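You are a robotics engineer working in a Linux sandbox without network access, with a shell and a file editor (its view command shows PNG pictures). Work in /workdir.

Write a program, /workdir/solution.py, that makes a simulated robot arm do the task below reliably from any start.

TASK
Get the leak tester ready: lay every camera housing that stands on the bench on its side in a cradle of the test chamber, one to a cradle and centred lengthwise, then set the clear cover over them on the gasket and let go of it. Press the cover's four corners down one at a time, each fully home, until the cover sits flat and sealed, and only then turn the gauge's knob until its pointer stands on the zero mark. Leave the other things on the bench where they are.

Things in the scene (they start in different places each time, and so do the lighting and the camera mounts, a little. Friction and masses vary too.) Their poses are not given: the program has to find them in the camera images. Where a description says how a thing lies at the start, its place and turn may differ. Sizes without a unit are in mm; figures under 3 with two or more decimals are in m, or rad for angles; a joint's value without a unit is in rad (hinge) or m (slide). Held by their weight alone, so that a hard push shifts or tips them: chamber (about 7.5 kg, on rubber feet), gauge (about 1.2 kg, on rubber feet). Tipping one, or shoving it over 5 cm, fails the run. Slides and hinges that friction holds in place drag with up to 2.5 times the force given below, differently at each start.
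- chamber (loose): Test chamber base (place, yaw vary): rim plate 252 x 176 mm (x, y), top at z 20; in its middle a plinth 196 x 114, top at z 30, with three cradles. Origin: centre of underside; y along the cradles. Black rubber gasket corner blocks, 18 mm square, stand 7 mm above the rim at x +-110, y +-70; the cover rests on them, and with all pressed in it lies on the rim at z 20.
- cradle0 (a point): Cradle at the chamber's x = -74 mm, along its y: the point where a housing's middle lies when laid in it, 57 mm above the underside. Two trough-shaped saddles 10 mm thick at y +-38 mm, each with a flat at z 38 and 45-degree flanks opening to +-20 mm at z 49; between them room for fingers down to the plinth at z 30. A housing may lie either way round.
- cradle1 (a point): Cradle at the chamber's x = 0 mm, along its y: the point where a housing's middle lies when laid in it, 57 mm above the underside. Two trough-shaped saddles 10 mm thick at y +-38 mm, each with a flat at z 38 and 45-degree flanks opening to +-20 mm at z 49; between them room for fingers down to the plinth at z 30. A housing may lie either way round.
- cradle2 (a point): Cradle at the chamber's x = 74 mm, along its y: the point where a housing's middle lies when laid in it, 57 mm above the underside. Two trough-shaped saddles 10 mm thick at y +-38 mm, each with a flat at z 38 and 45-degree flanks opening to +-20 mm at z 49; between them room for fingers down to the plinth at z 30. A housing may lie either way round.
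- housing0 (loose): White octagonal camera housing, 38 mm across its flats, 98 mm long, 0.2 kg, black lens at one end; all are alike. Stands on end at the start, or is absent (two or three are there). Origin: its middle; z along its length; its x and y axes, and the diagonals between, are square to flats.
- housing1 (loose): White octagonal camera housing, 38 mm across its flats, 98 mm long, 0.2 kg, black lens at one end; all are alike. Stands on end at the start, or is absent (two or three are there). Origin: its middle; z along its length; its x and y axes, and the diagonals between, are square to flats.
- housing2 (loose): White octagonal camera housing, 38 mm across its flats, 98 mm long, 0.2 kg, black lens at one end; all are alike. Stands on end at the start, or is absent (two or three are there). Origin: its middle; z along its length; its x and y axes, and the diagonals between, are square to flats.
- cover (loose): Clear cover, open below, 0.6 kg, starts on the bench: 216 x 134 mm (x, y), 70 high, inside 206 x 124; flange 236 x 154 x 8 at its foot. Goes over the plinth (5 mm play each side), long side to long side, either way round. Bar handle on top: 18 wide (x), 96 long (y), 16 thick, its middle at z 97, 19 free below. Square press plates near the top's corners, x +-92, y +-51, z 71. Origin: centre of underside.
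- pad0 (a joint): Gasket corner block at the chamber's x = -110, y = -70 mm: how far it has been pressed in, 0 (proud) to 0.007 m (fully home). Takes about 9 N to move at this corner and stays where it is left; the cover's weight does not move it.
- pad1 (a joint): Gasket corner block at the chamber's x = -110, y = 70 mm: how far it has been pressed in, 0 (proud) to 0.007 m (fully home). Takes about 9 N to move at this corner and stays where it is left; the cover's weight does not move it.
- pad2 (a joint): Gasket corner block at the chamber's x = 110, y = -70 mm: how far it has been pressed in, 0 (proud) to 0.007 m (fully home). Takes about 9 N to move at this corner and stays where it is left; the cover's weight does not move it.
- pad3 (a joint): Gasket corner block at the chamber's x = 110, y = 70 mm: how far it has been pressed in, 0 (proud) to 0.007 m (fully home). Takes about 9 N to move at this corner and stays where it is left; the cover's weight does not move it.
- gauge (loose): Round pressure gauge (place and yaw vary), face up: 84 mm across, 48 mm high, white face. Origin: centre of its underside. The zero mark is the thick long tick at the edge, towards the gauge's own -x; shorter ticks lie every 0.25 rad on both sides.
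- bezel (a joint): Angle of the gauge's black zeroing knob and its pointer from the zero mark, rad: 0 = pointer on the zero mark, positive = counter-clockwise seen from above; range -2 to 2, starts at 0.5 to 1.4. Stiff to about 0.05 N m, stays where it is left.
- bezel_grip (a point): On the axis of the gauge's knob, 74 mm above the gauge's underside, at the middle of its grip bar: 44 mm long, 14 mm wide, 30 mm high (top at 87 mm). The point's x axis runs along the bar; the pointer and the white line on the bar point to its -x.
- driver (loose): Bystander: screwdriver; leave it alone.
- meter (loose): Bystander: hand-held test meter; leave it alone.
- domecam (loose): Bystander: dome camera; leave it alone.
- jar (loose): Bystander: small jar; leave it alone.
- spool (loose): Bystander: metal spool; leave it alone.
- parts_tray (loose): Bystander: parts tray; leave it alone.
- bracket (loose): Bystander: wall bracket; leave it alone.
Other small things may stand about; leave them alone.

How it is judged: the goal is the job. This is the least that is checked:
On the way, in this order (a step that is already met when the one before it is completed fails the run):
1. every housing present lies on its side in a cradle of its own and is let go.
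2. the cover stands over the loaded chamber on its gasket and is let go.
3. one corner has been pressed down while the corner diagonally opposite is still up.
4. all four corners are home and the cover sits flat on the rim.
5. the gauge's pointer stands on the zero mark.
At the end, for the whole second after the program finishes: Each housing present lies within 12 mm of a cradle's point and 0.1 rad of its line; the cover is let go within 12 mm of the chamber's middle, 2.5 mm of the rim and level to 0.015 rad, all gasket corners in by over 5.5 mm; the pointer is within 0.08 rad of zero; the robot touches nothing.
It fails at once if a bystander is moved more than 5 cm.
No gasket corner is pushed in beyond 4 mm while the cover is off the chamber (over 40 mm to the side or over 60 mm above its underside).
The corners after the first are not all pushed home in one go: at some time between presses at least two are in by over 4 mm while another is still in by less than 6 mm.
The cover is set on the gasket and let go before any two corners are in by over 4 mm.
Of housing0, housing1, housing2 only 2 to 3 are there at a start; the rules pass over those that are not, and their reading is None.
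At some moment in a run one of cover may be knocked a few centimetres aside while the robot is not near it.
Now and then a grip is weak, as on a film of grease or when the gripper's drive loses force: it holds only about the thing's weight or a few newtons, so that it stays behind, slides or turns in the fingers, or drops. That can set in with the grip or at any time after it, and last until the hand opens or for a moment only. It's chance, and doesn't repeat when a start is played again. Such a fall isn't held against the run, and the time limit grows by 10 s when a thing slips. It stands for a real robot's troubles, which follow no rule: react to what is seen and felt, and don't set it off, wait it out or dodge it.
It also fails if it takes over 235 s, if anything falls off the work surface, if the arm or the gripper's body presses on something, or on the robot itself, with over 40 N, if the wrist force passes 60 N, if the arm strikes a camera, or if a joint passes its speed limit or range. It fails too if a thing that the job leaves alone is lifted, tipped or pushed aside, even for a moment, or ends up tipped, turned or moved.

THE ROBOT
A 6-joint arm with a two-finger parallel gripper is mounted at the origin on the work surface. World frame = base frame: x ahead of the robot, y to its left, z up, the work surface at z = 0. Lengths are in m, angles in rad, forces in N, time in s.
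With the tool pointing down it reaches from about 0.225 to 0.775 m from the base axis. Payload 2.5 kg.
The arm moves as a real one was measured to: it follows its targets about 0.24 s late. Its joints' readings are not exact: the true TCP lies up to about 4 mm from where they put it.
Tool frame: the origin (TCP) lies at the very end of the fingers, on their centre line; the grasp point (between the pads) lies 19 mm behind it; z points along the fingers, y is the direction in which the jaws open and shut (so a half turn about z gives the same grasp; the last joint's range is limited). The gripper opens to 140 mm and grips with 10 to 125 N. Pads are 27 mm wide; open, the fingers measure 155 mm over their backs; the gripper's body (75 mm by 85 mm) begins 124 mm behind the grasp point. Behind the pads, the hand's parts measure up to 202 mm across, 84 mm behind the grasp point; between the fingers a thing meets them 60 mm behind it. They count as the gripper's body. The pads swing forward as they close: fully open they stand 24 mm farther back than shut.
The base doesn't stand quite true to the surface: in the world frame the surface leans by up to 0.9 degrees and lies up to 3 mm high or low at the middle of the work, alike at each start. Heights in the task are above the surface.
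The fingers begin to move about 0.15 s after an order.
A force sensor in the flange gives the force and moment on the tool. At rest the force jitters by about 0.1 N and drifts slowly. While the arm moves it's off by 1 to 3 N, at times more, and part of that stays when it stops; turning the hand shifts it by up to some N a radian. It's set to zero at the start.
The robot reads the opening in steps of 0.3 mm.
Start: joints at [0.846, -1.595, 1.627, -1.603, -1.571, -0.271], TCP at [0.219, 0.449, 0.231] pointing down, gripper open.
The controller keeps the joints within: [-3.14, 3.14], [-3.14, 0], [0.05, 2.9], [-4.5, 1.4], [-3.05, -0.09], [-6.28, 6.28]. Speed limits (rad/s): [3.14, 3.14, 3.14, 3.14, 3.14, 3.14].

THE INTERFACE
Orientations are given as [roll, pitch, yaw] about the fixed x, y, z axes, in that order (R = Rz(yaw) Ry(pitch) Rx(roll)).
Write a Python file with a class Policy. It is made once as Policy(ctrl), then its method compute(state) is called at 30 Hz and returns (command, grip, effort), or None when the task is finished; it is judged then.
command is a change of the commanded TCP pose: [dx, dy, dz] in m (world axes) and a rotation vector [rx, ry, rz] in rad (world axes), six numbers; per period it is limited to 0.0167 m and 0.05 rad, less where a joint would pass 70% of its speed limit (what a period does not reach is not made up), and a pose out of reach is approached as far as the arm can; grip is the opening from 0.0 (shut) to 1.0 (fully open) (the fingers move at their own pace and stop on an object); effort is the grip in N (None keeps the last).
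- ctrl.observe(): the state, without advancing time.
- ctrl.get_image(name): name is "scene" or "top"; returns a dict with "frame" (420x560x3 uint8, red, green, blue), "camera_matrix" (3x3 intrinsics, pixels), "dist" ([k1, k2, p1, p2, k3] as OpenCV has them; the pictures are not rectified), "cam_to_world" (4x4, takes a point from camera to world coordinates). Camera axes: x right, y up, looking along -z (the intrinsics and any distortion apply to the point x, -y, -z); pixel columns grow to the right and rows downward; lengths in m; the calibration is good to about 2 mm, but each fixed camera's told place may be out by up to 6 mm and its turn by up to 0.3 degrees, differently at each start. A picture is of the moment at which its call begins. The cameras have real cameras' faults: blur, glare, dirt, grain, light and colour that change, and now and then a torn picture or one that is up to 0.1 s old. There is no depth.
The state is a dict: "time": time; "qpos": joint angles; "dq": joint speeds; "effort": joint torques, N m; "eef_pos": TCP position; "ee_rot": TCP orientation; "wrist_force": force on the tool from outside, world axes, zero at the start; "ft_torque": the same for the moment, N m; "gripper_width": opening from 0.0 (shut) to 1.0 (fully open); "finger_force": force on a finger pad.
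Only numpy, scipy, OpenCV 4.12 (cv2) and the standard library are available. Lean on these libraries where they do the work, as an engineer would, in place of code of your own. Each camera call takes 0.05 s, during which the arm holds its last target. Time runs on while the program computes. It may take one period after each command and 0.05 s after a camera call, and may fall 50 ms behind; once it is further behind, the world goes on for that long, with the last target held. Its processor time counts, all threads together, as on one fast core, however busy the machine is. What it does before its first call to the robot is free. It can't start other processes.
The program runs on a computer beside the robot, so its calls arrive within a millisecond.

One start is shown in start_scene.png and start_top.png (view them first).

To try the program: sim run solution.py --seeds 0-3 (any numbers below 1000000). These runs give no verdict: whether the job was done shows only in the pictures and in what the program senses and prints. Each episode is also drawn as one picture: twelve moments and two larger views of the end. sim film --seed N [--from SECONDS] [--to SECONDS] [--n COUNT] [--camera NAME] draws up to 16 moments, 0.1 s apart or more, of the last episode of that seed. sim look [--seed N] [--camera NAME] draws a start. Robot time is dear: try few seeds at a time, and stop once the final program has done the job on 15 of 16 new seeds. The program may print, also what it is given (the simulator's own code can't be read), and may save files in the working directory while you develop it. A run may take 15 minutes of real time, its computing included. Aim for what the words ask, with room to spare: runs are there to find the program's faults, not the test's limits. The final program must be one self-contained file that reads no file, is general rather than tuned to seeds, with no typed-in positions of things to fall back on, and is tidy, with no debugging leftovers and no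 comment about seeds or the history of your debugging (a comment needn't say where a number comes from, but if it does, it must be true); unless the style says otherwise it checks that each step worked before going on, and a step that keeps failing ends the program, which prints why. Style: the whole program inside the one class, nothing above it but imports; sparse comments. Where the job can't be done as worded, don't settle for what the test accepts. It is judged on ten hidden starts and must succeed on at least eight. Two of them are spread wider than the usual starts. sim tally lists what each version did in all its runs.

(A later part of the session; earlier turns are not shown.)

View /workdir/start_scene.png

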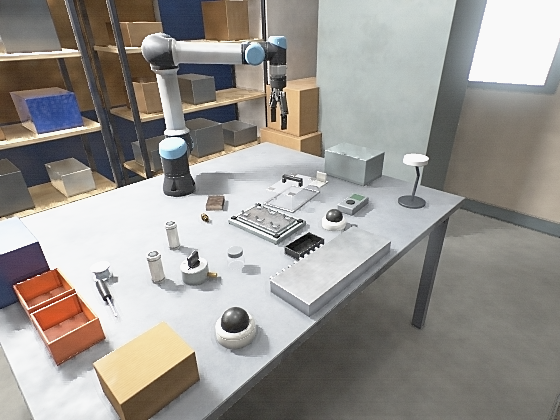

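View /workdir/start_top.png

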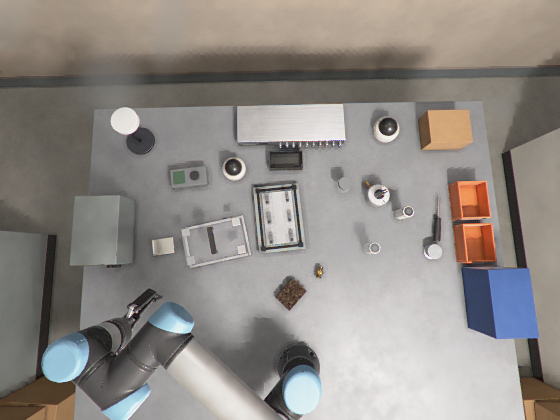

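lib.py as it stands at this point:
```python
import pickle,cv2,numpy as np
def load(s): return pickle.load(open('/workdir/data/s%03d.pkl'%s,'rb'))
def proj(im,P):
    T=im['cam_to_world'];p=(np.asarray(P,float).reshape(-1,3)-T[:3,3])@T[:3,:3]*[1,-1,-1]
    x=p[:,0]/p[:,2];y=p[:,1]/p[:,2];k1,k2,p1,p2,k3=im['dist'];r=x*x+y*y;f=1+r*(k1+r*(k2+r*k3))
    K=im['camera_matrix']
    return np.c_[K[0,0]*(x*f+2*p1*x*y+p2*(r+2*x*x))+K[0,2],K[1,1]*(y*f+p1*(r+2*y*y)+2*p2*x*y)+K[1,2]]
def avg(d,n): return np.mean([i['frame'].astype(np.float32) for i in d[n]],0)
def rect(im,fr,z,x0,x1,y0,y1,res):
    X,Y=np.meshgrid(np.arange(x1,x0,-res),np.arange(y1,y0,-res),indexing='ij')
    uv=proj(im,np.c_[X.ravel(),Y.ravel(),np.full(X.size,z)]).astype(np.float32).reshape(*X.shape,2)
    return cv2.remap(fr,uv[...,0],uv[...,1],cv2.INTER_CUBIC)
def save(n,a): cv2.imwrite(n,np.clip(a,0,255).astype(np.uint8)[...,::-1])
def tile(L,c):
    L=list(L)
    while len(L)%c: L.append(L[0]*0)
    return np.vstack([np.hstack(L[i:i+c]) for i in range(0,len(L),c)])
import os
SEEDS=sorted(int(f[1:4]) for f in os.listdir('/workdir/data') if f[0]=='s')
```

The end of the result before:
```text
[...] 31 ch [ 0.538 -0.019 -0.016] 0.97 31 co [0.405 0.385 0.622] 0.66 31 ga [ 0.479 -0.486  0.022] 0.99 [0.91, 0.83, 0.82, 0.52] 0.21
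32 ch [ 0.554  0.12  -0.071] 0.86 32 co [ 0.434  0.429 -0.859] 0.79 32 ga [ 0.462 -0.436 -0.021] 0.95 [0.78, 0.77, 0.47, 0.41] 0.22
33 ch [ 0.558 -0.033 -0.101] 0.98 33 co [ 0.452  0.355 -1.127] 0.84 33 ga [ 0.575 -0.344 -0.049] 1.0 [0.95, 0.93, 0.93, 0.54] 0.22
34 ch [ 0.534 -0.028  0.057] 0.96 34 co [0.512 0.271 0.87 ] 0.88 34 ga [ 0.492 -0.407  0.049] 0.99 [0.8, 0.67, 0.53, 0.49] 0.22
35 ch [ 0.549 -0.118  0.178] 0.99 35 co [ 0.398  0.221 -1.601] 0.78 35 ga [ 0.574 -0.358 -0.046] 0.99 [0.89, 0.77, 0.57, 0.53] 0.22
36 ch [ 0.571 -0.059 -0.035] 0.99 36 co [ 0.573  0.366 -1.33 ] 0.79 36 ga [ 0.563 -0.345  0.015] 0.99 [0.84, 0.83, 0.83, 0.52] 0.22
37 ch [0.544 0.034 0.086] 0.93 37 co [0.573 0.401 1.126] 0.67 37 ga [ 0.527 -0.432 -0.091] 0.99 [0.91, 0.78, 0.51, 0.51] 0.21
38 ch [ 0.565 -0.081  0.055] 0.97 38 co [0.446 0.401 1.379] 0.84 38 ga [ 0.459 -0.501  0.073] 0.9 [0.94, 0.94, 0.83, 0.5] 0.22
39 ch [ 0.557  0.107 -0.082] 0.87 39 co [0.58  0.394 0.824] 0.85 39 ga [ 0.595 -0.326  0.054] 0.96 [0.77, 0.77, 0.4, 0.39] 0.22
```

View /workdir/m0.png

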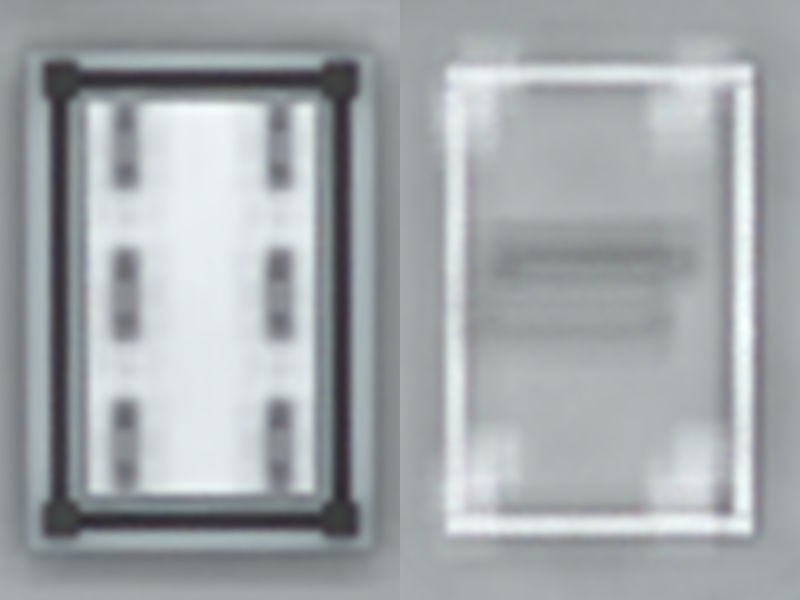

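```bash
cd /workdir; cat > e1.py <<'E'
import sys;sys.path.insert(0,'/workdir')
import numpy as np,pickle
from scipy.spatial.transform import Rotation as Rot
class Policy:
    def __init__(s,c):
        s.c=c;s.g=None;s.log=[];s.grip=1.;s.R=pickle.load(open('/workdir/R.pkl','rb'))
    def compute(s,st):
        s.st=st
        if s.g is None:
            s.p=st['eef_pos'].copy();s.r=Rot.from_euler('xyz',st['ee_rot']);s.g=s.run()
        s.log.append((dict(st),s.p.copy()))
        try: return next(s.g),s.grip,40
        except StopIteration:
            pickle.dump(s.log,open('/workdir/log%d.pkl'%s.seed,'wb'));return None
    def to(s,p,r=None):
        r=r or s.r;d=np.r_[p-s.p,(r*s.r.inv()).as_rotvec()];s.p=np.array(p);s.r=r;yield d
    def wait(s,t):
        for i in range(int(t*30)): yield np.zeros(6)
    def move(s,p,r=None,v=.3):
        r=r or s.r;p=np.array(p);p0=s.p.copy();r0=s.r;w=(r*r0.inv()).as_rotvec()
        n=int(30*max(np.linalg.norm(p-p0)/v,np.linalg.norm(w)/.9,.3)*1.3)
        for i in range(1,n+1):
            u=.5-.5*np.cos(np.pi*i/n);yield from s.to(p0+u*(p-p0),Rot.from_rotvec(w*u)*r0)
    def touch(s,d,v=.01,F=4,L=.03):
        d=np.array(d,float);yield from s.wait(.5);f0=s.st['wrist_force'].copy();p0=s.p.copy()
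        for i in range(int(L/v*30)):
            yield from s.to(s.p+d*v/30)
            if -(s.st['wrist_force']-f0)@d>F: break
        else: print('none')
        p=s.st['eef_pos'].copy();print('touch t=%.2f'%s.st['time'],d.round(2),(p*1000).round(2),(s.st['wrist_force']-f0).round(1))
        yield from s.to(s.p+d*((p-s.p)@d-.002));yield from s.wait(.3)
        return p
    def run(s):
        from lib import load,SEEDS
        x=s.c.get_image('top')['cam_to_world'][0,3]
        s.seed=[k for k in (0,3,23) if abs(load(k)['top'][0]['cam_to_world'][0,3]-x)<1e-9][0]
        ch=s.R[s.seed]['ch'];print(ch)
        s.grip=0.
        D=lambda a:Rot.from_euler('xyz',[np.pi,0,a])
        pts={0:[(.3,.2),(.66,.2),(.3,-.3),(.68,-.38)],3:[(.3,.25),(.6,.22),(.3,-.2),(.66,-.42)],23:[(.3,.3),(.64,.22),(.3,-.35),(.68,-.4)]}[s.seed]
        for q in pts:
            yield from s.move([*s.p[:2],.15]);yield from s.move([*q,.15],D(0));yield from s.move([*q,.012]);yield from s.touch([0,0,-1])
        ex=np.array([np.cos(ch[2]),np.sin(ch[2]),0]);ey=np.array([-ex[1],ex[0],0]);c=np.r_[ch[:2],0];Z=np.array([0,0,1.])
        yield from s.move([*s.p[:2],.15]);yield from s.move(c+.15*Z,D(ch[2]));yield from s.move(c+.045*Z)
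        p=yield from s.touch(-Z);z=p[2]
        yield from s.move(c+(z+.004)*Z)
        a=yield from s.touch(ey,L=.04);yield from s.move(c+(z+.004)*Z);b=yield from s.touch(-ey,L=.04)
        print('y',(a-c)@ey,(b-c)@ey);c=c+ey*((a+b-2*c)@ey/2)
        o=[]
        for sg in(1,-1):
            yield from s.move([*s.p[:2],.07]);yield from s.move(c+ex*sg*.125+ey*.038+.07*Z);yield from s.move([*s.p[:2],z+.007])
            a=yield from s.touch(-sg*ex);o.append((a-c)@ex)
        print('x',o)
        yield from s.move([*s.p[:2],.1])
E
sim run e1.py --seeds 0; python3 - <<'E'
import pickle,numpy as np
np.set_printoptions(precision=2,suppress=True,linewidth=200)
L=pickle.load(open('/workdir/log0.pkl','rb'))
def fk(q,t=0):
    d=[.1625,0,0,.1333,.0997,.0996+t];a=[0,-.425,-.3922,0,0,0];al=[np.pi/2,0,0,np.pi/2,-np.pi/2,0]
    T=np.diag([-1.,-1,1,1])
    for i in range(6):
        c,s,ca,sa=np.cos(q[i]),np.sin(q[i]),np.cos(al[i]),np.sin(al[i])
        T=T@np.array([[c,-s*ca,s*sa,a[i]*c],[s,c*ca,-c*sa,a[i]*s],[0,sa,ca,d[i]],[0,0,0,1]])
    return T
from scipy.spatial.transform import Rotation as Rot
for st,p in L[::200]:
    T=fk(st['qpos']);print(T[:3,:3].T@(st['eef_pos']-T[:3,3])*1000,Rot.from_matrix(T[:3,:3].T@Rot.from_euler('xyz',st['ee_rot']).as_matrix()).as_rotvec())
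for st,p in L[:190:2]: print('%.2f'%st['time'],p*1000,(st['eef_pos']-p)*1000,st['wrist_force'],'%.3f %.1f'%(st['gripper_width'],st['finger_force']))
E
```

```text
seed 0: ran (44.35 s)
  peaks (forces smoothed over 0.04 s; joint_speed as a share of its limit): {'wrist_N': 33.88, 'joint_speed': 0.34}
  printed:
    [ 0.56874281 -0.00474293 -0.19828428]
    touch t=4.58 [ 0.  0. -1.] [300.   200.    -0.72] [-2.  -0.7  4.5]
    touch t=9.28 [ 0.  0. -1.] [660.02 200.01   3.  ] [-3.5 -1.   8.5]
    touch t=15.65 [ 0.  0. -1.] [ 300.02 -300.11   -2.58] [-2.   4.9 18.8]
    touch t=20.65 [ 0.  0. -1.] [ 680.02 -380.03    1.36] [-1.   1.6  6.3]
    touch t=25.85 [-0. -0. -1.] [568.8   -4.75  31.14] [-6.2  0.8 12. ]
    touch t=29.78 [0.2  0.98 0.  ] [573.54  19.15  35.12] [-1.3 -4.8  0.3]
    touch t=34.02 [-0.2  -0.98 -0.  ] [563.26 -31.87  35.12] [ 0.5  4.2 -0.3]
    y 0.024370173453240496 -0.027671548806768503
    touch t=38.25 [-0.98  0.2  -0.  ] [680.8    9.81  38.27] [ 5.1 -1.8 -3.1]
    touch t=42.35 [ 0.98 -0.2   0.  ] [465.8   53.03  38.01] [-4.8 -1.   1.5]
    x [np.float64(0.10699295622685977), np.float64(-0.11230837529836632)]
seed 0 drawn, picture: /workdir/pics/film_41_0.png
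1 run
[ -0.65  -0.28 243.76] [ 0.    0.   -1.57]
[ -0.71  -0.02 243.72] [ 0.    0.   -1.57]
[ -0.21  -0.68 243.68] [-0.    0.   -1.57]
[ -0.47  -0.53 243.71] [-0.    0.   -1.57]
[ -0.69  -0.16 243.67] [-0.    0.   -1.57]
[ -0.69  -0.19 243.67] [ 0.   -0.   -1.57]
[ -0.7   -0.11 243.68] [ 0.   -0.   -1.57]
0.00 [219.19 449.4  231.2 ] [0. 0. 0.] [0. 0. 0.] 1.000 0.0
0.12 [219.19 449.4  224.75] [0.   0.   6.43] [ 0.2  -0.02  0.06] 1.000 0.0
0.18 [219.19 449.4  207.47] [ 0.07  0.08 23.06] [-0.41  0.82  1.81] 1.000 0.0
0.25 [219.19 449.4  184.82] [ 0.24  0.27 41.93] [-0.05  0.07  1.  ] 0.929 0.0
0.32 [219.19 449.4  164.01] [ 0.46  0.53 53.81] [-0.66  0.36  2.63] 0.811 0.0
0.38 [219.19 449.4  151.64] [ 0.66  0.76 52.48] [-1.57  0.55  1.83] 0.692 0.0
0.45 [219.28 449.14 150.  ] [ 0.62  1.07 38.41] [0.17 0.25 0.22] 0.573 0.0
0.52 [219.97 447.01 150.  ] [-0.22  2.94 24.72] [-0.1   0.52 -2.51] 0.453 0.0
0.58 [221.33 442.79 150.  ] [-1.7   6.6  15.08] [-2.25  1.06 -2.7 ] 0.334 0.0
0.65 [223.36 436.54 150.  ] [-3.48 11.52  8.94] [-0.45  1.64 -0.09] 0.215 0.0
0.72 [226.   428.39 150.  ] [-5.41 17.14  5.23] [-0.96  0.75 -1.13] 0.095 0.0
0.78 [229.22 418.46 150.  ] [-7.34 23.02  3.04] [-1.79  1.74 -0.07] 0.004 0.0
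0.85 [232.95 406.92 150.  ] [-9.19 28.83  1.77] [ 0.57 -0.42  0.06] 0.000 0.0
0.92 [237.15 393.98 150.  ] [-10.89  34.33   1.07] [ 0.04  0.1  -1.8 ] 0.000 0.0
0.98 [241.72 379.86 150.  ] [-12.39  39.35   0.71] [-0.1   0.14 -1.48] 0.000 0.0
1.05 [246.61 364.79 150.  ] [-13.68  43.73   0.53] [ 0.73  0.64 -0.35] 0.000 0.0
1.12 [251.71 349.03 150.  ] [-14.67  47.43   0.47] [-0.02  1.38 -0.64] 0.000 0.0
1.18 [256.95 332.86 150.  ] [-15.41  50.32   0.48] [ 2.12 -0.19 -0.32] 0.000 0.0
1.25 [262.24 316.55 150.  ] [-15.89  52.35   0.5 ] [ 1.43 -0.52  0.18] 0.000 0.0
1.32 [267.48 300.37 150.  ] [-16.09  53.49   0.52] [ 0.42 -0.19 -1.58] 0.000 0.0
1.38 [272.58 284.62 150.  ] [-16.03  53.73   0.54] [ 3.97  1.65 -0.44] 0.000 0.0
1.45 [277.47 269.55 150.  ] [-15.71  53.05   0.54] [ 3.03 -3.17 -0.6 ] 0.000 0.0
1.52 [282.04 255.42 150.  ] [-15.14  51.48   0.52] [ 4.19 -0.33 -0.27] 0.000 0.0
1.58 [286.24 242.48 150.  ] [-14.35  49.04   0.49] [ 4.39 -0.87  0.28] 0.000 0.0
1.65 [289.97 230.95 150.  ] [-13.33  45.77   0.44] [ 5.17 -1.02  0.5 ] 0.000 0.0
1.72 [293.19 221.02 150.  ] [-12.1   41.72   0.38] [ 5.61 -1.05 -0.84] 0.000 0.0
1.78 [295.83 212.86 150.  ] [-10.7   36.96   0.32] [ 2.19 -2.74 -0.4 ] 0.000 0.0
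1.85 [297.86 206.62 150.  ] [-9.11 31.56  0.25] [ 6.11 -4.25 -1.03] 0.000 0.0
1.92 [299.22 202.4  150.  ] [-7.37 25.62  0.2 ] [ 6.51 -4.28  0.13] 0.000 0.0
1.98 [299.91 200.27 150.  ] [-5.49 19.23  0.15] [ 5.58 -5.   -0.55] 0.000 0.0
2.05 [300.   200.   148.83] [-3.54 12.78  1.33] [ 6.73 -4.91 -0.41] 0.000 0.0
2.12 [300.   200.   139.66] [-2.13  7.93 10.31] [ 4.39 -5.    0.32] 0.000 0.0
2.18 [300.   200.   122.58] [-1.13  4.79 25.94] [ 4.58 -4.35  0.7 ] 0.000 0.0
2.25 [300.   200.    99.88] [-0.3   2.91 43.77] [ 5.12 -4.9   2.26] 0.000 0.0
2.32 [300.   200.    74.63] [ 0.42  1.82 59.33] [ 4.9  -3.79  3.09] 0.000 0.0
2.38 [300.   200.    50.24] [ 1.17  1.26 68.99] [ 4.3  -5.34  0.09] 0.000 0.0
2.45 [300.   200.    30.01] [ 1.89  0.99 70.55] [ 4.95 -3.49  0.07] 0.000 0.0
2.52 [300.   200.    16.66] [ 2.4   0.85 63.29] [ 4.46 -5.39 -0.52] 0.000 0.0
2.58 [300. 200.  12.] [ 2.44  0.71 47.92] [ 5.46 -4.53 -0.84] 0.000 0.0
2.65 [300. 200.  12.] [ 1.97  0.51 31.04] [ 5.91 -4.97 -1.87] 0.000 0.0
2.72 [300. 200.  12.] [ 1.29  0.31 18.97] [ 5.43 -2.9  -3.08] 0.000 0.0
2.78 [300. 200.  12.] [ 0.77  0.18 11.28] [ 6.32 -4.48 -2.71] 0.000 0.0
2.85 [300. 200.  12.] [0.45 0.1  6.61] [ 5.15 -5.98 -0.4 ] 0.000 0.0
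2.92 [300. 200.  12.] [0.25 0.06 3.83] [ 6.14 -4.54 -0.69] 0.000 0.0
2.98 [300. 200.  12.] [0.18 0.04 2.24] [ 5.64 -4.68 -0.08] 0.000 0.0
3.05 [300. 200.  12.] [0.09 0.02 1.29] [ 6.18 -4.78 -0.45] 0.000 0.0
3.12 [300.   200.    11.67] [0.04 0.01 1.06] [ 6.47 -4.82 -0.84] 0.000 0.0
3.18 [300. 200.  11.] [0.03 0.01 1.39] [ 6.02 -5.12 -0.81] 0.000 0.0
3.25 [300.   200.    10.33] [0.03 0.   1.7 ] [ 6.13 -5.19  0.08] 0.000 0.0
3.32 [300.   200.     9.67] [0.02 0.01 1.93] [ 5.79 -5.34 -0.25] 0.000 0.0
3.38 [300. 200.   9.] [0.02 0.   2.07] [ 5.42 -5.06 -0.39] 0.000 0.0
3.45 [300.   200.     8.33] [0.01 0.   2.16] [ 4.93 -4.9   0.08] 0.000 0.0
3.52 [300.   200.     7.67] [0.01 0.   2.21] [ 4.7  -4.36 -0.21] 0.000 0.0
3.58 [300. 200.   7.] [ 0.01 -0.    2.24] [ 4.82 -4.73 -0.01] 0.000 0.0
3.65 [300.   200.     6.33] [ 0.01 -0.    2.26] [ 4.74 -4.73 -0.63] 0.000 0.0
3.72 [300.   200.     5.67] [ 0.   -0.    2.27] [ 4.82 -4.62 -0.76] 0.000 0.0
3.78 [300. 200.   5.] [ 0.01 -0.    2.27] [ 5.02 -5.38 -0.39] 0.000 0.0
3.85 [300.   200.     4.33] [ 0.   -0.    2.28] [ 5.04 -5.18 -0.11] 0.000 0.0
3.92 [300.   200.     3.67] [0.01 0.   2.28] [ 5.09 -4.77 -0.81] 0.000 0.0
3.98 [300. 200.   3.] [ 0.   -0.    2.28] [ 4.7  -4.74  0.13] 0.000 0.0
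4.05 [300.   200.     2.33] [ 0.   -0.    2.28] [ 4.86 -4.4  -0.28] 0.000 0.0
4.12 [300.   200.     1.67] [ 0.   -0.    2.28] [ 5.31 -5.   -0.07] 0.000 0.0
4.18 [300. 200.   1.] [ 0.   -0.    2.28] [ 5.14 -4.75 -0.41] 0.000 0.0
4.25 [300.   200.     0.33] [0.01 0.   2.28] [ 5.77 -4.72  0.24] 0.000 0.0
4.32 [300.   200.    -0.33] [ 0.   -0.    2.28] [ 5.55 -4.33 -0.63] 0.000 0.0
4.38 [300. 200.  -1.] [ 0.   -0.    2.28] [ 4.7  -4.92 -0.94] 0.000 0.0
4.45 [300.   200.    -1.67] [ 0.   -0.    2.28] [ 5.38 -4.6  -1.02] 0.000 0.0
4.52 [300.   200.    -2.33] [0.01 0.   2.28] [ 5.13 -5.03 -0.45] 0.000 0.0
4.58 [300. 200.  -3.] [ 0.   -0.    2.28] [ 4.49 -5.07  3.85] 0.000 2.5
4.65 [300.   200.     1.28] [ 0.14  0.05 -2.21] [-10.6   -8.34  36.5 ] 0.000 18.4
4.72 [300.   200.     1.28] [ 0.03  0.03 -1.99] [ 1.62 -5.85  5.56] 0.000 2.8
4.78 [300.   200.     1.28] [ 0.02  0.02 -1.57] [ 4.77 -5.15 -0.61] 0.000 0.0
4.85 [300.   200.     1.28] [ 0.02  0.01 -1.05] [ 5.14 -5.52 -0.52] 0.000 0.0
4.92 [300.   200.     1.28] [ 0.02  0.01 -0.64] [ 5.36 -4.65 -0.22] 0.000 0.0
4.98 [300.   200.     5.31] [ 0.02  0.   -4.41] [ 5.1  -4.77 -0.89] 0.000 0.0
5.05 [300.   200.    16.96] [ -0.07  -0.02 -15.47] [ 4.87 -5.09 -1.07] 0.000 0.0
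5.12 [300.   200.    34.97] [ -0.23  -0.06 -30.93] [ 4.1  -5.07 -2.03] 0.000 0.0
5.18 [300.   200.    57.39] [ -0.2   -0.06 -47.1 ] [ 4.36 -6.81 -2.41] 0.000 0.0
5.25 [300.   200.    81.78] [  0.17   0.02 -60.74] [ 4.74 -7.76 -1.54] 0.000 0.0
5.32 [300.   200.   105.51] [  0.85   0.16 -69.37] [ 5.67 -5.08 -3.98] 0.000 0.0
5.38 [300. 200. 126.] [  1.67   0.35 -71.38] [ 5.18 -3.91 -1.07] 0.000 0.0
5.45 [300.   200.   141.04] [  2.38   0.5  -66.15] [ 4.5  -4.61  0.22] 0.000 0.0
5.52 [300.   200.   148.99] [  2.74   0.58 -54.01] [ 4.01 -6.63  2.24] 0.000 0.0
5.58 [300.42 200.   150.  ] [  2.27   0.58 -37.19] [ 4.18 -5.02  1.57] 0.000 0.0
5.65 [303.76 200.   150.  ] [ -1.44   0.49 -23.42] [ 4.08 -4.97  1.91] 0.000 0.0
5.72 [310.39 200.   150.  ] [ -8.15   0.37 -14.16] [ 5.84 -6.01  1.01] 0.000 0.0
5.78 [320.18 200.   150.  ] [-16.68   0.26  -8.4 ] [ 4.73 -5.66  0.59] 0.000 0.0
5.85 [332.95 200.   150.  ] [-26.03   0.2   -4.83] [ 4.7  -4.82 -0.5 ] 0.000 0.0
5.92 [348.45 200.   150.  ] [-35.53   0.19  -2.64] [ 4.9  -6.1   0.46] 0.000 0.0
5.98 [366.4 200.  150. ] [-44.82   0.21  -1.29] [ 4.63 -3.77  0.89] 0.000 0.0
6.05 [386.47 200.   150.  ] [-53.46   0.26  -0.38] [ 4.   -4.81  0.09] 0.000 0.0
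6.12 [408.29 200.   150.  ] [-61.24   0.34   0.28] [ 3.87 -4.61 -0.33] 0.000 0.0
6.18 [431.44 200.   150.  ] [-67.94   0.43   0.81] [ 3.89 -5.3   0.94] 0.000 0.0
6.25 [455.49 200.   150.  ] [-73.4    0.5    1.26] [ 3.   -5.12  0.27] 0.000 0.0
6.32 [480. 200. 150.] [-77.5    0.58   1.65] [ 2.74 -6.17  1.18] 0.000 0.0
```

```bash
cd /workdir; python3 - <<'E'
import pickle,numpy as np
np.set_printoptions(precision=2,suppress=True,linewidth=200)
L=pickle.load(open('/workdir/log0.pkl','rb'))
for t in (9.28,15.65,25.85,29.78,38.25):
  print()
  for st,p in L:
    if t-.15<st['time']<t+.27: print('%.2f'%st['time'],p*1000,(st['eef_pos'])*1000,st['wrist_force'],st['ft_torque'],'%.1f'%(st['finger_force']))
for st,p in L[::30]: print('%.2f'%st['time'],p*1000,st['wrist_force'],st['ft_torque'])
E
sim run e1.py --seeds 3;sim run e1.py --seeds 23
```

View /workdir/pics/film_41_0.png

```text

9.15 [660. 200.   2.] [660.   200.     4.28] [ 5.01 -5.17  0.04] [-0.18 -0.17 -0.06] 0.0
9.18 [660.   200.     1.67] [660.   200.     3.94] [ 4.78 -5.23  0.33] [-0.17 -0.17 -0.05] 0.0
9.22 [660.   200.     1.33] [660.   200.     3.62] [ 4.71 -5.71  0.13] [-0.18 -0.18 -0.05] 0.0
9.25 [660. 200.   1.] [660.   200.     3.28] [ 4.81 -5.11  0.55] [-0.18 -0.17 -0.05] 0.0
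9.28 [660.   200.     0.67] [660.02 200.01   3.  ] [ 1.76 -5.38  8.59] [-0.27  0.89 -0.07] 4.0
9.32 [660. 200.   5.] [660.05 200.02   2.94] [-0.47 -5.82 11.27] [-0.42  1.59 -0.06] 5.4
9.35 [660. 200.   5.] [660.07 200.02   2.92] [-1.41 -6.11 13.52] [-0.52  2.02 -0.06] 6.5
9.38 [660. 200.   5.] [660.06 200.02   3.01] [ 1.17 -5.39  7.68] [-0.43  1.16 -0.07] 3.7
9.42 [660. 200.   5.] [660.   200.01   3.1 ] [ 3.46 -5.38  2.24] [-0.28  0.35 -0.05] 1.0
9.45 [660. 200.   5.] [660.01 200.01   3.23] [ 4.94 -4.99  0.17] [-0.18 -0.17 -0.05] 0.0
9.48 [660. 200.   5.] [660.01 200.01   3.44] [ 5.35 -5.22  0.22] [-0.18 -0.18 -0.07] 0.0
9.52 [660. 200.   5.] [660.01 200.01   3.7 ] [ 5.09 -5.29 -0.29] [-0.19 -0.19 -0.06] 0.0

15.52 [ 300.   -300.     -3.67] [ 300.   -300.01   -1.39] [ 4.2  -5.68 -0.06] [-0.2  -0.16 -0.06] 0.0
15.55 [ 300. -300.   -4.] [ 300.   -300.     -1.72] [ 4.72 -6.01 -0.71] [-0.22 -0.16 -0.06] 0.0
15.58 [ 300.   -300.     -4.33] [ 300.   -300.01   -2.05] [ 5.36 -5.73 -0.34] [-0.2  -0.17 -0.06] 0.0
15.62 [ 300.   -300.     -4.67] [ 300.   -300.     -2.39] [ 6.16 -5.44  0.44] [-0.19 -0.19 -0.06] 0.1
15.65 [ 300. -300.   -5.] [ 300.02 -300.11   -2.58] [ 1.81  0.58 19.16] [ 1.94  1.16 -0.01] 9.9
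15.68 [ 300.   -300.     -0.58] [ 300.04 -300.18   -2.65] [-0.7   5.77 30.44] [ 3.55  2.04 -0.02] 15.5
15.72 [ 300.   -300.     -0.58] [ 300.05 -300.23   -2.68] [-2.69  8.73 37.35] [ 4.57  2.61 -0.01] 18.8
15.75 [ 300.   -300.     -0.58] [ 300.04 -300.18   -2.59] [ 0.11  4.04 23.2 ] [ 3.01  1.73 -0.02] 11.9
15.78 [ 300.   -300.     -0.58] [ 300.02 -300.08   -2.48] [ 3.35 -0.39  8.58] [ 1.3   0.7  -0.02] 4.5
15.82 [ 300.   -300.     -0.58] [ 300.01 -300.01   -2.36] [ 5.69 -4.86 -0.5 ] [-0.17 -0.2  -0.06] 0.0
15.85 [ 300.   -300.     -0.58] [ 300.03 -300.03   -2.15] [ 5.32 -4.7  -0.21] [-0.19 -0.17 -0.07] 0.0
15.88 [ 300.   -300.     -0.58] [ 300.03 -300.03   -1.89] [ 5.65 -4.63 -0.45] [-0.17 -0.17 -0.06] 0.0
15.92 [ 300.   -300.     -0.58] [ 300.02 -300.03   -1.64] [ 5.35 -4.43 -0.56] [-0.17 -0.18 -0.07] 0.0

25.72 [568.74  -4.74  30.  ] [568.73  -4.74  32.28] [ 4.72 -5.79  0.68] [-0.22 -0.18 -0.08] 0.0
25.75 [568.74  -4.74  29.67] [568.74  -4.74  31.95] [ 5.13 -6.31  1.32] [-0.21 -0.19 -0.08] 0.0
25.78 [568.74  -4.74  29.33] [568.74  -4.74  31.61] [ 5.55 -5.78  1.02] [-0.22 -0.19 -0.07] 0.0
25.82 [568.74  -4.74  29.  ] [568.74  -4.74  31.28] [ 4.17 -6.1   4.12] [-0.15 -0.02 -0.07] 2.2
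25.85 [568.74  -4.74  28.67] [568.8   -4.75  31.14] [ 0.11 -5.37 12.51] [ 0.12  1.49 -0.07] 6.0
25.88 [568.74  -4.74  33.14] [568.83  -4.76  31.05] [-2.36 -4.68 17.45] [ 0.27  2.33 -0.07] 8.5
25.92 [568.74  -4.74  33.14] [568.85  -4.76  31.02] [-3.94 -4.36 20.34] [ 0.36  2.86 -0.08] 10.0
25.95 [568.74  -4.74  33.14] [568.83  -4.75  31.11] [-0.87 -5.07 13.39] [ 0.14  1.87 -0.08] 6.3
25.98 [568.74  -4.74  33.14] [568.77  -4.74  31.24] [ 2.16 -5.66  6.09] [-0.06  0.83 -0.06] 2.5
26.02 [568.74  -4.74  33.14] [568.75  -4.73  31.37] [ 5.1  -6.24  0.96] [-0.21 -0.12 -0.06] 0.1
26.05 [568.74  -4.74  33.14] [568.76  -4.73  31.56] [ 5.32 -6.29  1.03] [-0.21 -0.2  -0.09] 0.0
26.08 [568.74  -4.74  33.14] [568.75  -4.74  31.8 ] [ 5.18 -6.2   1.02] [-0.22 -0.2  -0.07] 0.0
26.12 [568.74  -4.74  33.14] [568.76  -4.74  32.06] [ 5.54 -6.61  0.8 ] [-0.22 -0.19 -0.08] 0.0

29.65 [573.86  20.75  35.14] [573.4   18.51  35.13] [ 5.5  -6.32 -1.58] [-0.24 -0.19 -0.07] 0.0
29.68 [573.93  21.07  35.14] [573.46  18.81  35.13] [ 5.18 -7.83 -1.37] [-0.81 -0.08 -0.07] 0.9
29.72 [574.    21.4   35.14] [573.49  18.93  35.13] [ 4.71 -9.68 -0.98] [-1.32  0.09 -0.07] 1.7
29.75 [574.06  21.73  35.14] [573.51  19.04  35.13] [  4.6  -10.48  -0.54] [-1.81  0.26 -0.06] 2.4
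29.78 [574.13  22.05  35.14] [573.54  19.15  35.12] [  3.5  -11.89  -0.31] [-2.3   0.42 -0.05] 3.2
29.82 [573.15  17.19  35.14] [573.56  19.26  35.12] [  3.08 -12.9   -0.19] [-2.79  0.56 -0.05] 3.9
29.85 [573.15  17.19  35.14] [573.58  19.33  35.12] [  3.45 -14.08  -0.38] [-3.14  0.67 -0.07] 4.5
29.88 [573.15  17.19  35.14] [573.56  19.15  35.12] [  3.22 -13.25  -0.08] [-2.69  0.59 -0.05] 3.8
29.92 [573.15  17.19  35.14] [573.53  19.    35.13] [  3.76 -10.8   -0.21] [-2.    0.38 -0.06] 2.8
29.95 [573.15  17.19  35.14] [573.49  18.84  35.12] [ 4.28 -8.99 -0.4 ] [-1.27  0.17 -0.06] 1.6
29.98 [573.15  17.19  35.14] [573.46  18.69  35.13] [ 5.61 -6.91 -0.03] [-0.64 -0.02 -0.06] 0.7
30.02 [573.15  17.19  35.14] [573.43  18.57  35.13] [ 5.52 -5.84 -0.64] [-0.2  -0.21 -0.06] 0.0

38.12 [679.5   10.08  38.14] [681.71   9.64  38.13] [ 5.27 -6.71 -0.6 ] [-0.24 -0.19 -0.08] 0.0
38.15 [679.17  10.14  38.14] [681.38   9.71  38.13] [ 5.61 -6.85 -0.38] [-0.26 -0.2  -0.09] 0.0
38.18 [678.85  10.21  38.14] [681.11   9.76  38.15] [ 7.38 -7.23 -0.49] [-0.35 -0.76 -0.09] 0.9
38.22 [678.52  10.28  38.14] [680.95   9.78  38.22] [ 9.46 -7.99 -1.26] [-0.44 -1.34 -0.09] 1.7
38.25 [678.19  10.34  38.14] [680.8    9.81  38.27] [11.14 -8.12 -2.48] [-0.54 -1.98 -0.09] 2.6
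38.28 [682.76   9.42  38.14] [680.66   9.82  38.33] [13.65 -7.73 -3.97] [-0.61 -2.65 -0.1 ] 3.6
38.32 [682.76   9.42  38.14] [680.55   9.84  38.36] [14.93 -7.65 -4.44] [-0.69 -3.13 -0.1 ] 4.4
38.35 [682.76   9.42  38.14] [680.63   9.83  38.38] [13.88 -7.68 -3.88] [-0.61 -2.73 -0.09] 3.8
38.38 [682.76   9.42  38.14] [680.77   9.8   38.33] [11.55 -7.81 -2.5 ] [-0.48 -1.91 -0.09] 2.5
38.42 [682.76   9.42  38.14] [680.96   9.76  38.26] [ 8.96 -7.28 -1.25] [-0.36 -1.12 -0.1 ] 1.3
38.45 [682.76   9.42  38.14] [681.15   9.72  38.2 ] [ 7.24 -6.72 -0.96] [-0.27 -0.54 -0.08] 0.5
38.48 [682.76   9.42  38.14] [681.35   9.69  38.14] [ 6.3  -6.22 -0.5 ] [-0.23 -0.23 -0.08] 0.0
38.52 [682.76   9.42  38.14] [681.58   9.64  38.12] [ 6.   -6.58 -0.15] [-0.23 -0.21 -0.08] 0.0
0.00 [219.19 449.4  231.2 ] [0. 0. 0.] [-0. -0.  0.]
1.05 [246.61 364.79 150.  ] [ 0.73  0.64 -0.35] [ 0.07 -0.02 -0.01]
2.05 [300.   200.   148.83] [ 6.73 -4.91 -0.41] [-0.24 -0.22 -0.06]
3.05 [300. 200.  12.] [ 6.18 -4.78 -0.45] [-0.16 -0.2  -0.06]
4.05 [300.   200.     2.33] [ 4.86 -4.4  -0.28] [-0.14 -0.16 -0.05]
5.05 [300.   200.    16.96] [ 4.87 -5.09 -1.07] [-0.17 -0.18 -0.06]
6.05 [386.47 200.   150.  ] [ 4.   -4.81  0.09] [-0.17 -0.05 -0.05]
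7.05 [659.58 200.   150.  ] [ 5.69 -5.77  0.82] [-0.16 -0.28 -0.06]
8.05 [660. 200.  12.] [ 5.61 -4.02 -0.61] [-0.16 -0.2  -0.07]
9.05 [660. 200.   3.] [ 4.35 -5.77 -0.26] [-0.2  -0.17 -0.05]
10.05 [660.  200.  124.1] [ 5.04 -2.61 -1.73] [-0.14 -0.18 -0.07]
11.05 [580.    88.89 150.  ] [ 7.66 -3.91 -0.15] [-0.12 -0.22 -0.07]
12.05 [ 380.   -188.89  150.  ] [ 5.1  -4.28 -2.11] [-0.18 -0.16 -0.07]
13.05 [ 300.   -300.    122.58] [ 5.59 -5.37  1.16] [-0.21 -0.16 -0.07]
14.05 [ 300. -300.   11.] [ 4.34 -3.9   0.2 ] [-0.17 -0.16 -0.06]
15.05 [ 300. -300.    1.] [ 5.08 -5.36  0.5 ] [-0.2  -0.18 -0.05]
16.05 [ 300.  -300.     3.5] [ 5.03 -4.44 -0.48] [-0.17 -0.17 -0.06]
17.05 [ 359.94 -312.62  150.  ] [ 5.06 -5.05  0.81] [-0.13 -0.07 -0.05]
18.05 [ 661.92 -376.19  150.  ] [ 4.57 -4.82  0.25] [-0.18 -0.25 -0.06]
19.05 [ 680. -380.   12.] [ 5.86 -5.53 -1.17] [-0.19 -0.22 -0.06]
20.05 [ 680. -380.    5.] [ 4.96 -4.52 -0.09] [-0.15 -0.19 -0.06]
21.05 [ 680.   -380.      7.34] [ 5.16 -4.83 -0.4 ] [-0.19 -0.18 -0.06]
22.05 [ 662.45 -320.81  150.  ] [ 4.92 -5.89  0.52] [-0.29 -0.2  -0.05]
23.05 [574.04 -22.6  150.  ] [ 3.13 -6.25  1.85] [-0.14 -0.16 -0.08]
24.05 [568.74  -4.74  45.  ] [ 5.68 -5.72 -1.68] [-0.24 -0.22 -0.07]
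25.05 [568.74  -4.74  36.67] [ 5.62 -6.49 -0.33] [-0.23 -0.18 -0.08]
26.05 [568.74  -4.74  33.14] [ 5.32 -6.29  1.03] [-0.21 -0.2  -0.09]
27.05 [568.74  -4.74  35.14] [ 4.84 -7.08 -0.61] [-0.26 -0.17 -0.08]
28.05 [570.71   5.06  35.14] [ 4.84 -6.37  0.2 ] [-0.22 -0.18 -0.07]
29.05 [572.68  14.87  35.14] [ 5.12 -6.11 -0.2 ] [-0.24 -0.2  -0.07]
30.05 [573.15  17.19  35.14] [ 5.89 -5.91 -0.55] [-0.22 -0.2  -0.07]
31.05 [568.61  -5.4   35.14] [ 5.28 -5.87  0.17] [-0.23 -0.19 -0.07]
32.05 [566.64 -15.2   35.14] [ 5.65 -5.74  0.19] [-0.21 -0.21 -0.06]
33.05 [564.67 -25.    35.14] [ 5.09 -5.66  0.72] [-0.21 -0.18 -0.07]
34.05 [563.69 -29.91  35.14] [ 6.77 -0.81  0.02] [ 1.65 -0.67 -0.08]
35.05 [642.77  -8.68  70.  ] [ 4.43 -7.3  -1.13] [-0.28 -0.01 -0.08]
36.05 [698.45   6.27  38.14] [ 5.92 -6.46  1.02] [-0.22 -0.22 -0.08]
37.05 [689.96   7.98  38.14] [ 6.07 -6.59 -0.45] [-0.24 -0.21 -0.08]
38.05 [680.15   9.95  38.14] [ 5.17 -6.35 -0.25] [-0.21 -0.19 -0.07]
39.05 [677.15  10.55  70.  ] [ 5.51 -5.78  0.65] [-0.21 -0.19 -0.06]
40.05 [453.35  55.52  64.5 ] [ 3.58 -4.46 -0.42] [-0.19 -0.02 -0.08]
41.05 [455.64  55.06  38.14] [ 5.05 -5.82  0.15] [-0.21 -0.18 -0.07]
42.05 [465.44  53.09  38.14] [ 5.56 -6.23 -0.96] [-0.24 -0.19 -0.07]
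43.05 [463.83  53.41 100.  ] [ 6.62 -5.08 -0.23] [-0.23 -0.21 -0.08]
seed 3: ran (44.15 s)
  peaks (forces smoothed over 0.04 s; joint_speed as a share of its limit): {'wrist_N': 40.18, 'joint_speed': 0.36}
  printed:
    [0.53259114 0.02292117 0.02753361]
    touch t=4.58 [ 0.  0. -1.] [300.08 250.05  -0.56] [-10.   -3.8  25.2]
    touch t=9.12 [ 0.  0. -1.] [600.04 220.01   2.41] [-4.  -0.2  8.6]
    touch t=15.02 [ 0.  0. -1.] [ 300.01 -200.03   -2.37] [-3.4  1.7 10.7]
    touch t=20.18 [ 0.  0. -1.] [ 660.02 -420.04    1.11] [-2.7  1.1  5.7]
    touch t=25.68 [-0. -0. -1.] [532.6   22.92  30.96] [-2.7 -0.5  6. ]
    touch t=30.22 [-0.03  1.    0.  ] [531.74  53.58  34.96] [-0.3 -5.   0.1]
    touch t=33.82 [ 0.03 -1.   -0.  ] [533.17   1.66  34.93] [-0.2  5.4  0.4]
    y 0.030669042255032947 -0.021266152121537908
    touch t=37.85 [-1.   -0.03 -0.  ] [640.29  68.6   38.07] [ 4.5 -0.6 -2. ]
    touch t=42.15 [1.   0.03 0.  ] [421.05  62.58  37.79] [-5.6 -0.1  3.4]
    x [np.float64(0.1089194962048744), np.float64(-0.11040968970801154)]
seed 3 drawn, picture: /workdir/pics/film_42_3.png
1 run
seed 23: ran (44.75 s)
  peaks (forces smoothed over 0.04 s; joint_speed as a share of its limit): {'wrist_N': 35.21, 'joint_speed': 0.34}
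  printed:
    [ 0.57094982  0.0768573  -0.1678039 ]
    touch t=4.55 [ 0.  0. -1.] [ 3.0007e+02  3.0007e+02 -2.2000e-01] [-7.9 -3.7 21.4]
    touch t=9.22 [ 0.  0. -1.] [640.01 220.     2.95] [-1.1  0.2  5.3]
    touch t=15.78 [ 0.  0. -1.] [ 300.01 -350.1    -2.6 ] [-4.2  5.3 16.7]
    touch t=20.75 [ 0.  0. -1.] [ 680.01 -400.03    1.35] [-2.5  1.5  6.4]
    touch t=26.32 [-0. -0. -1.] [570.95  76.86  31.62] [-2.   0.8  5.5]
    touch t=30.95 [0.17 0.99 0.  ] [576.23 108.12  35.59] [-0.7 -4.2  1.5]
    touch t=34.42 [-0.17 -0.99 -0.  ] [567.57  57.08  35.62] [ 1.   4.  -0.5]
    y 0.03170712086028323 -0.020067013482252427
    touch t=38.32 [-0.99  0.17 -0.  ] [687.02 101.63  38.75] [ 5.8 -0.9 -2. ]
    touch t=42.75 [ 0.99 -0.17  0.  ] [470.81 138.28  38.49] [-5.7  0.   1.2]
    x [np.float64(0.11030688803292259), np.float64(-0.108991012939783)]
seed 23 drawn, picture: /workdir/pics/film_43_23.png
1 run
```

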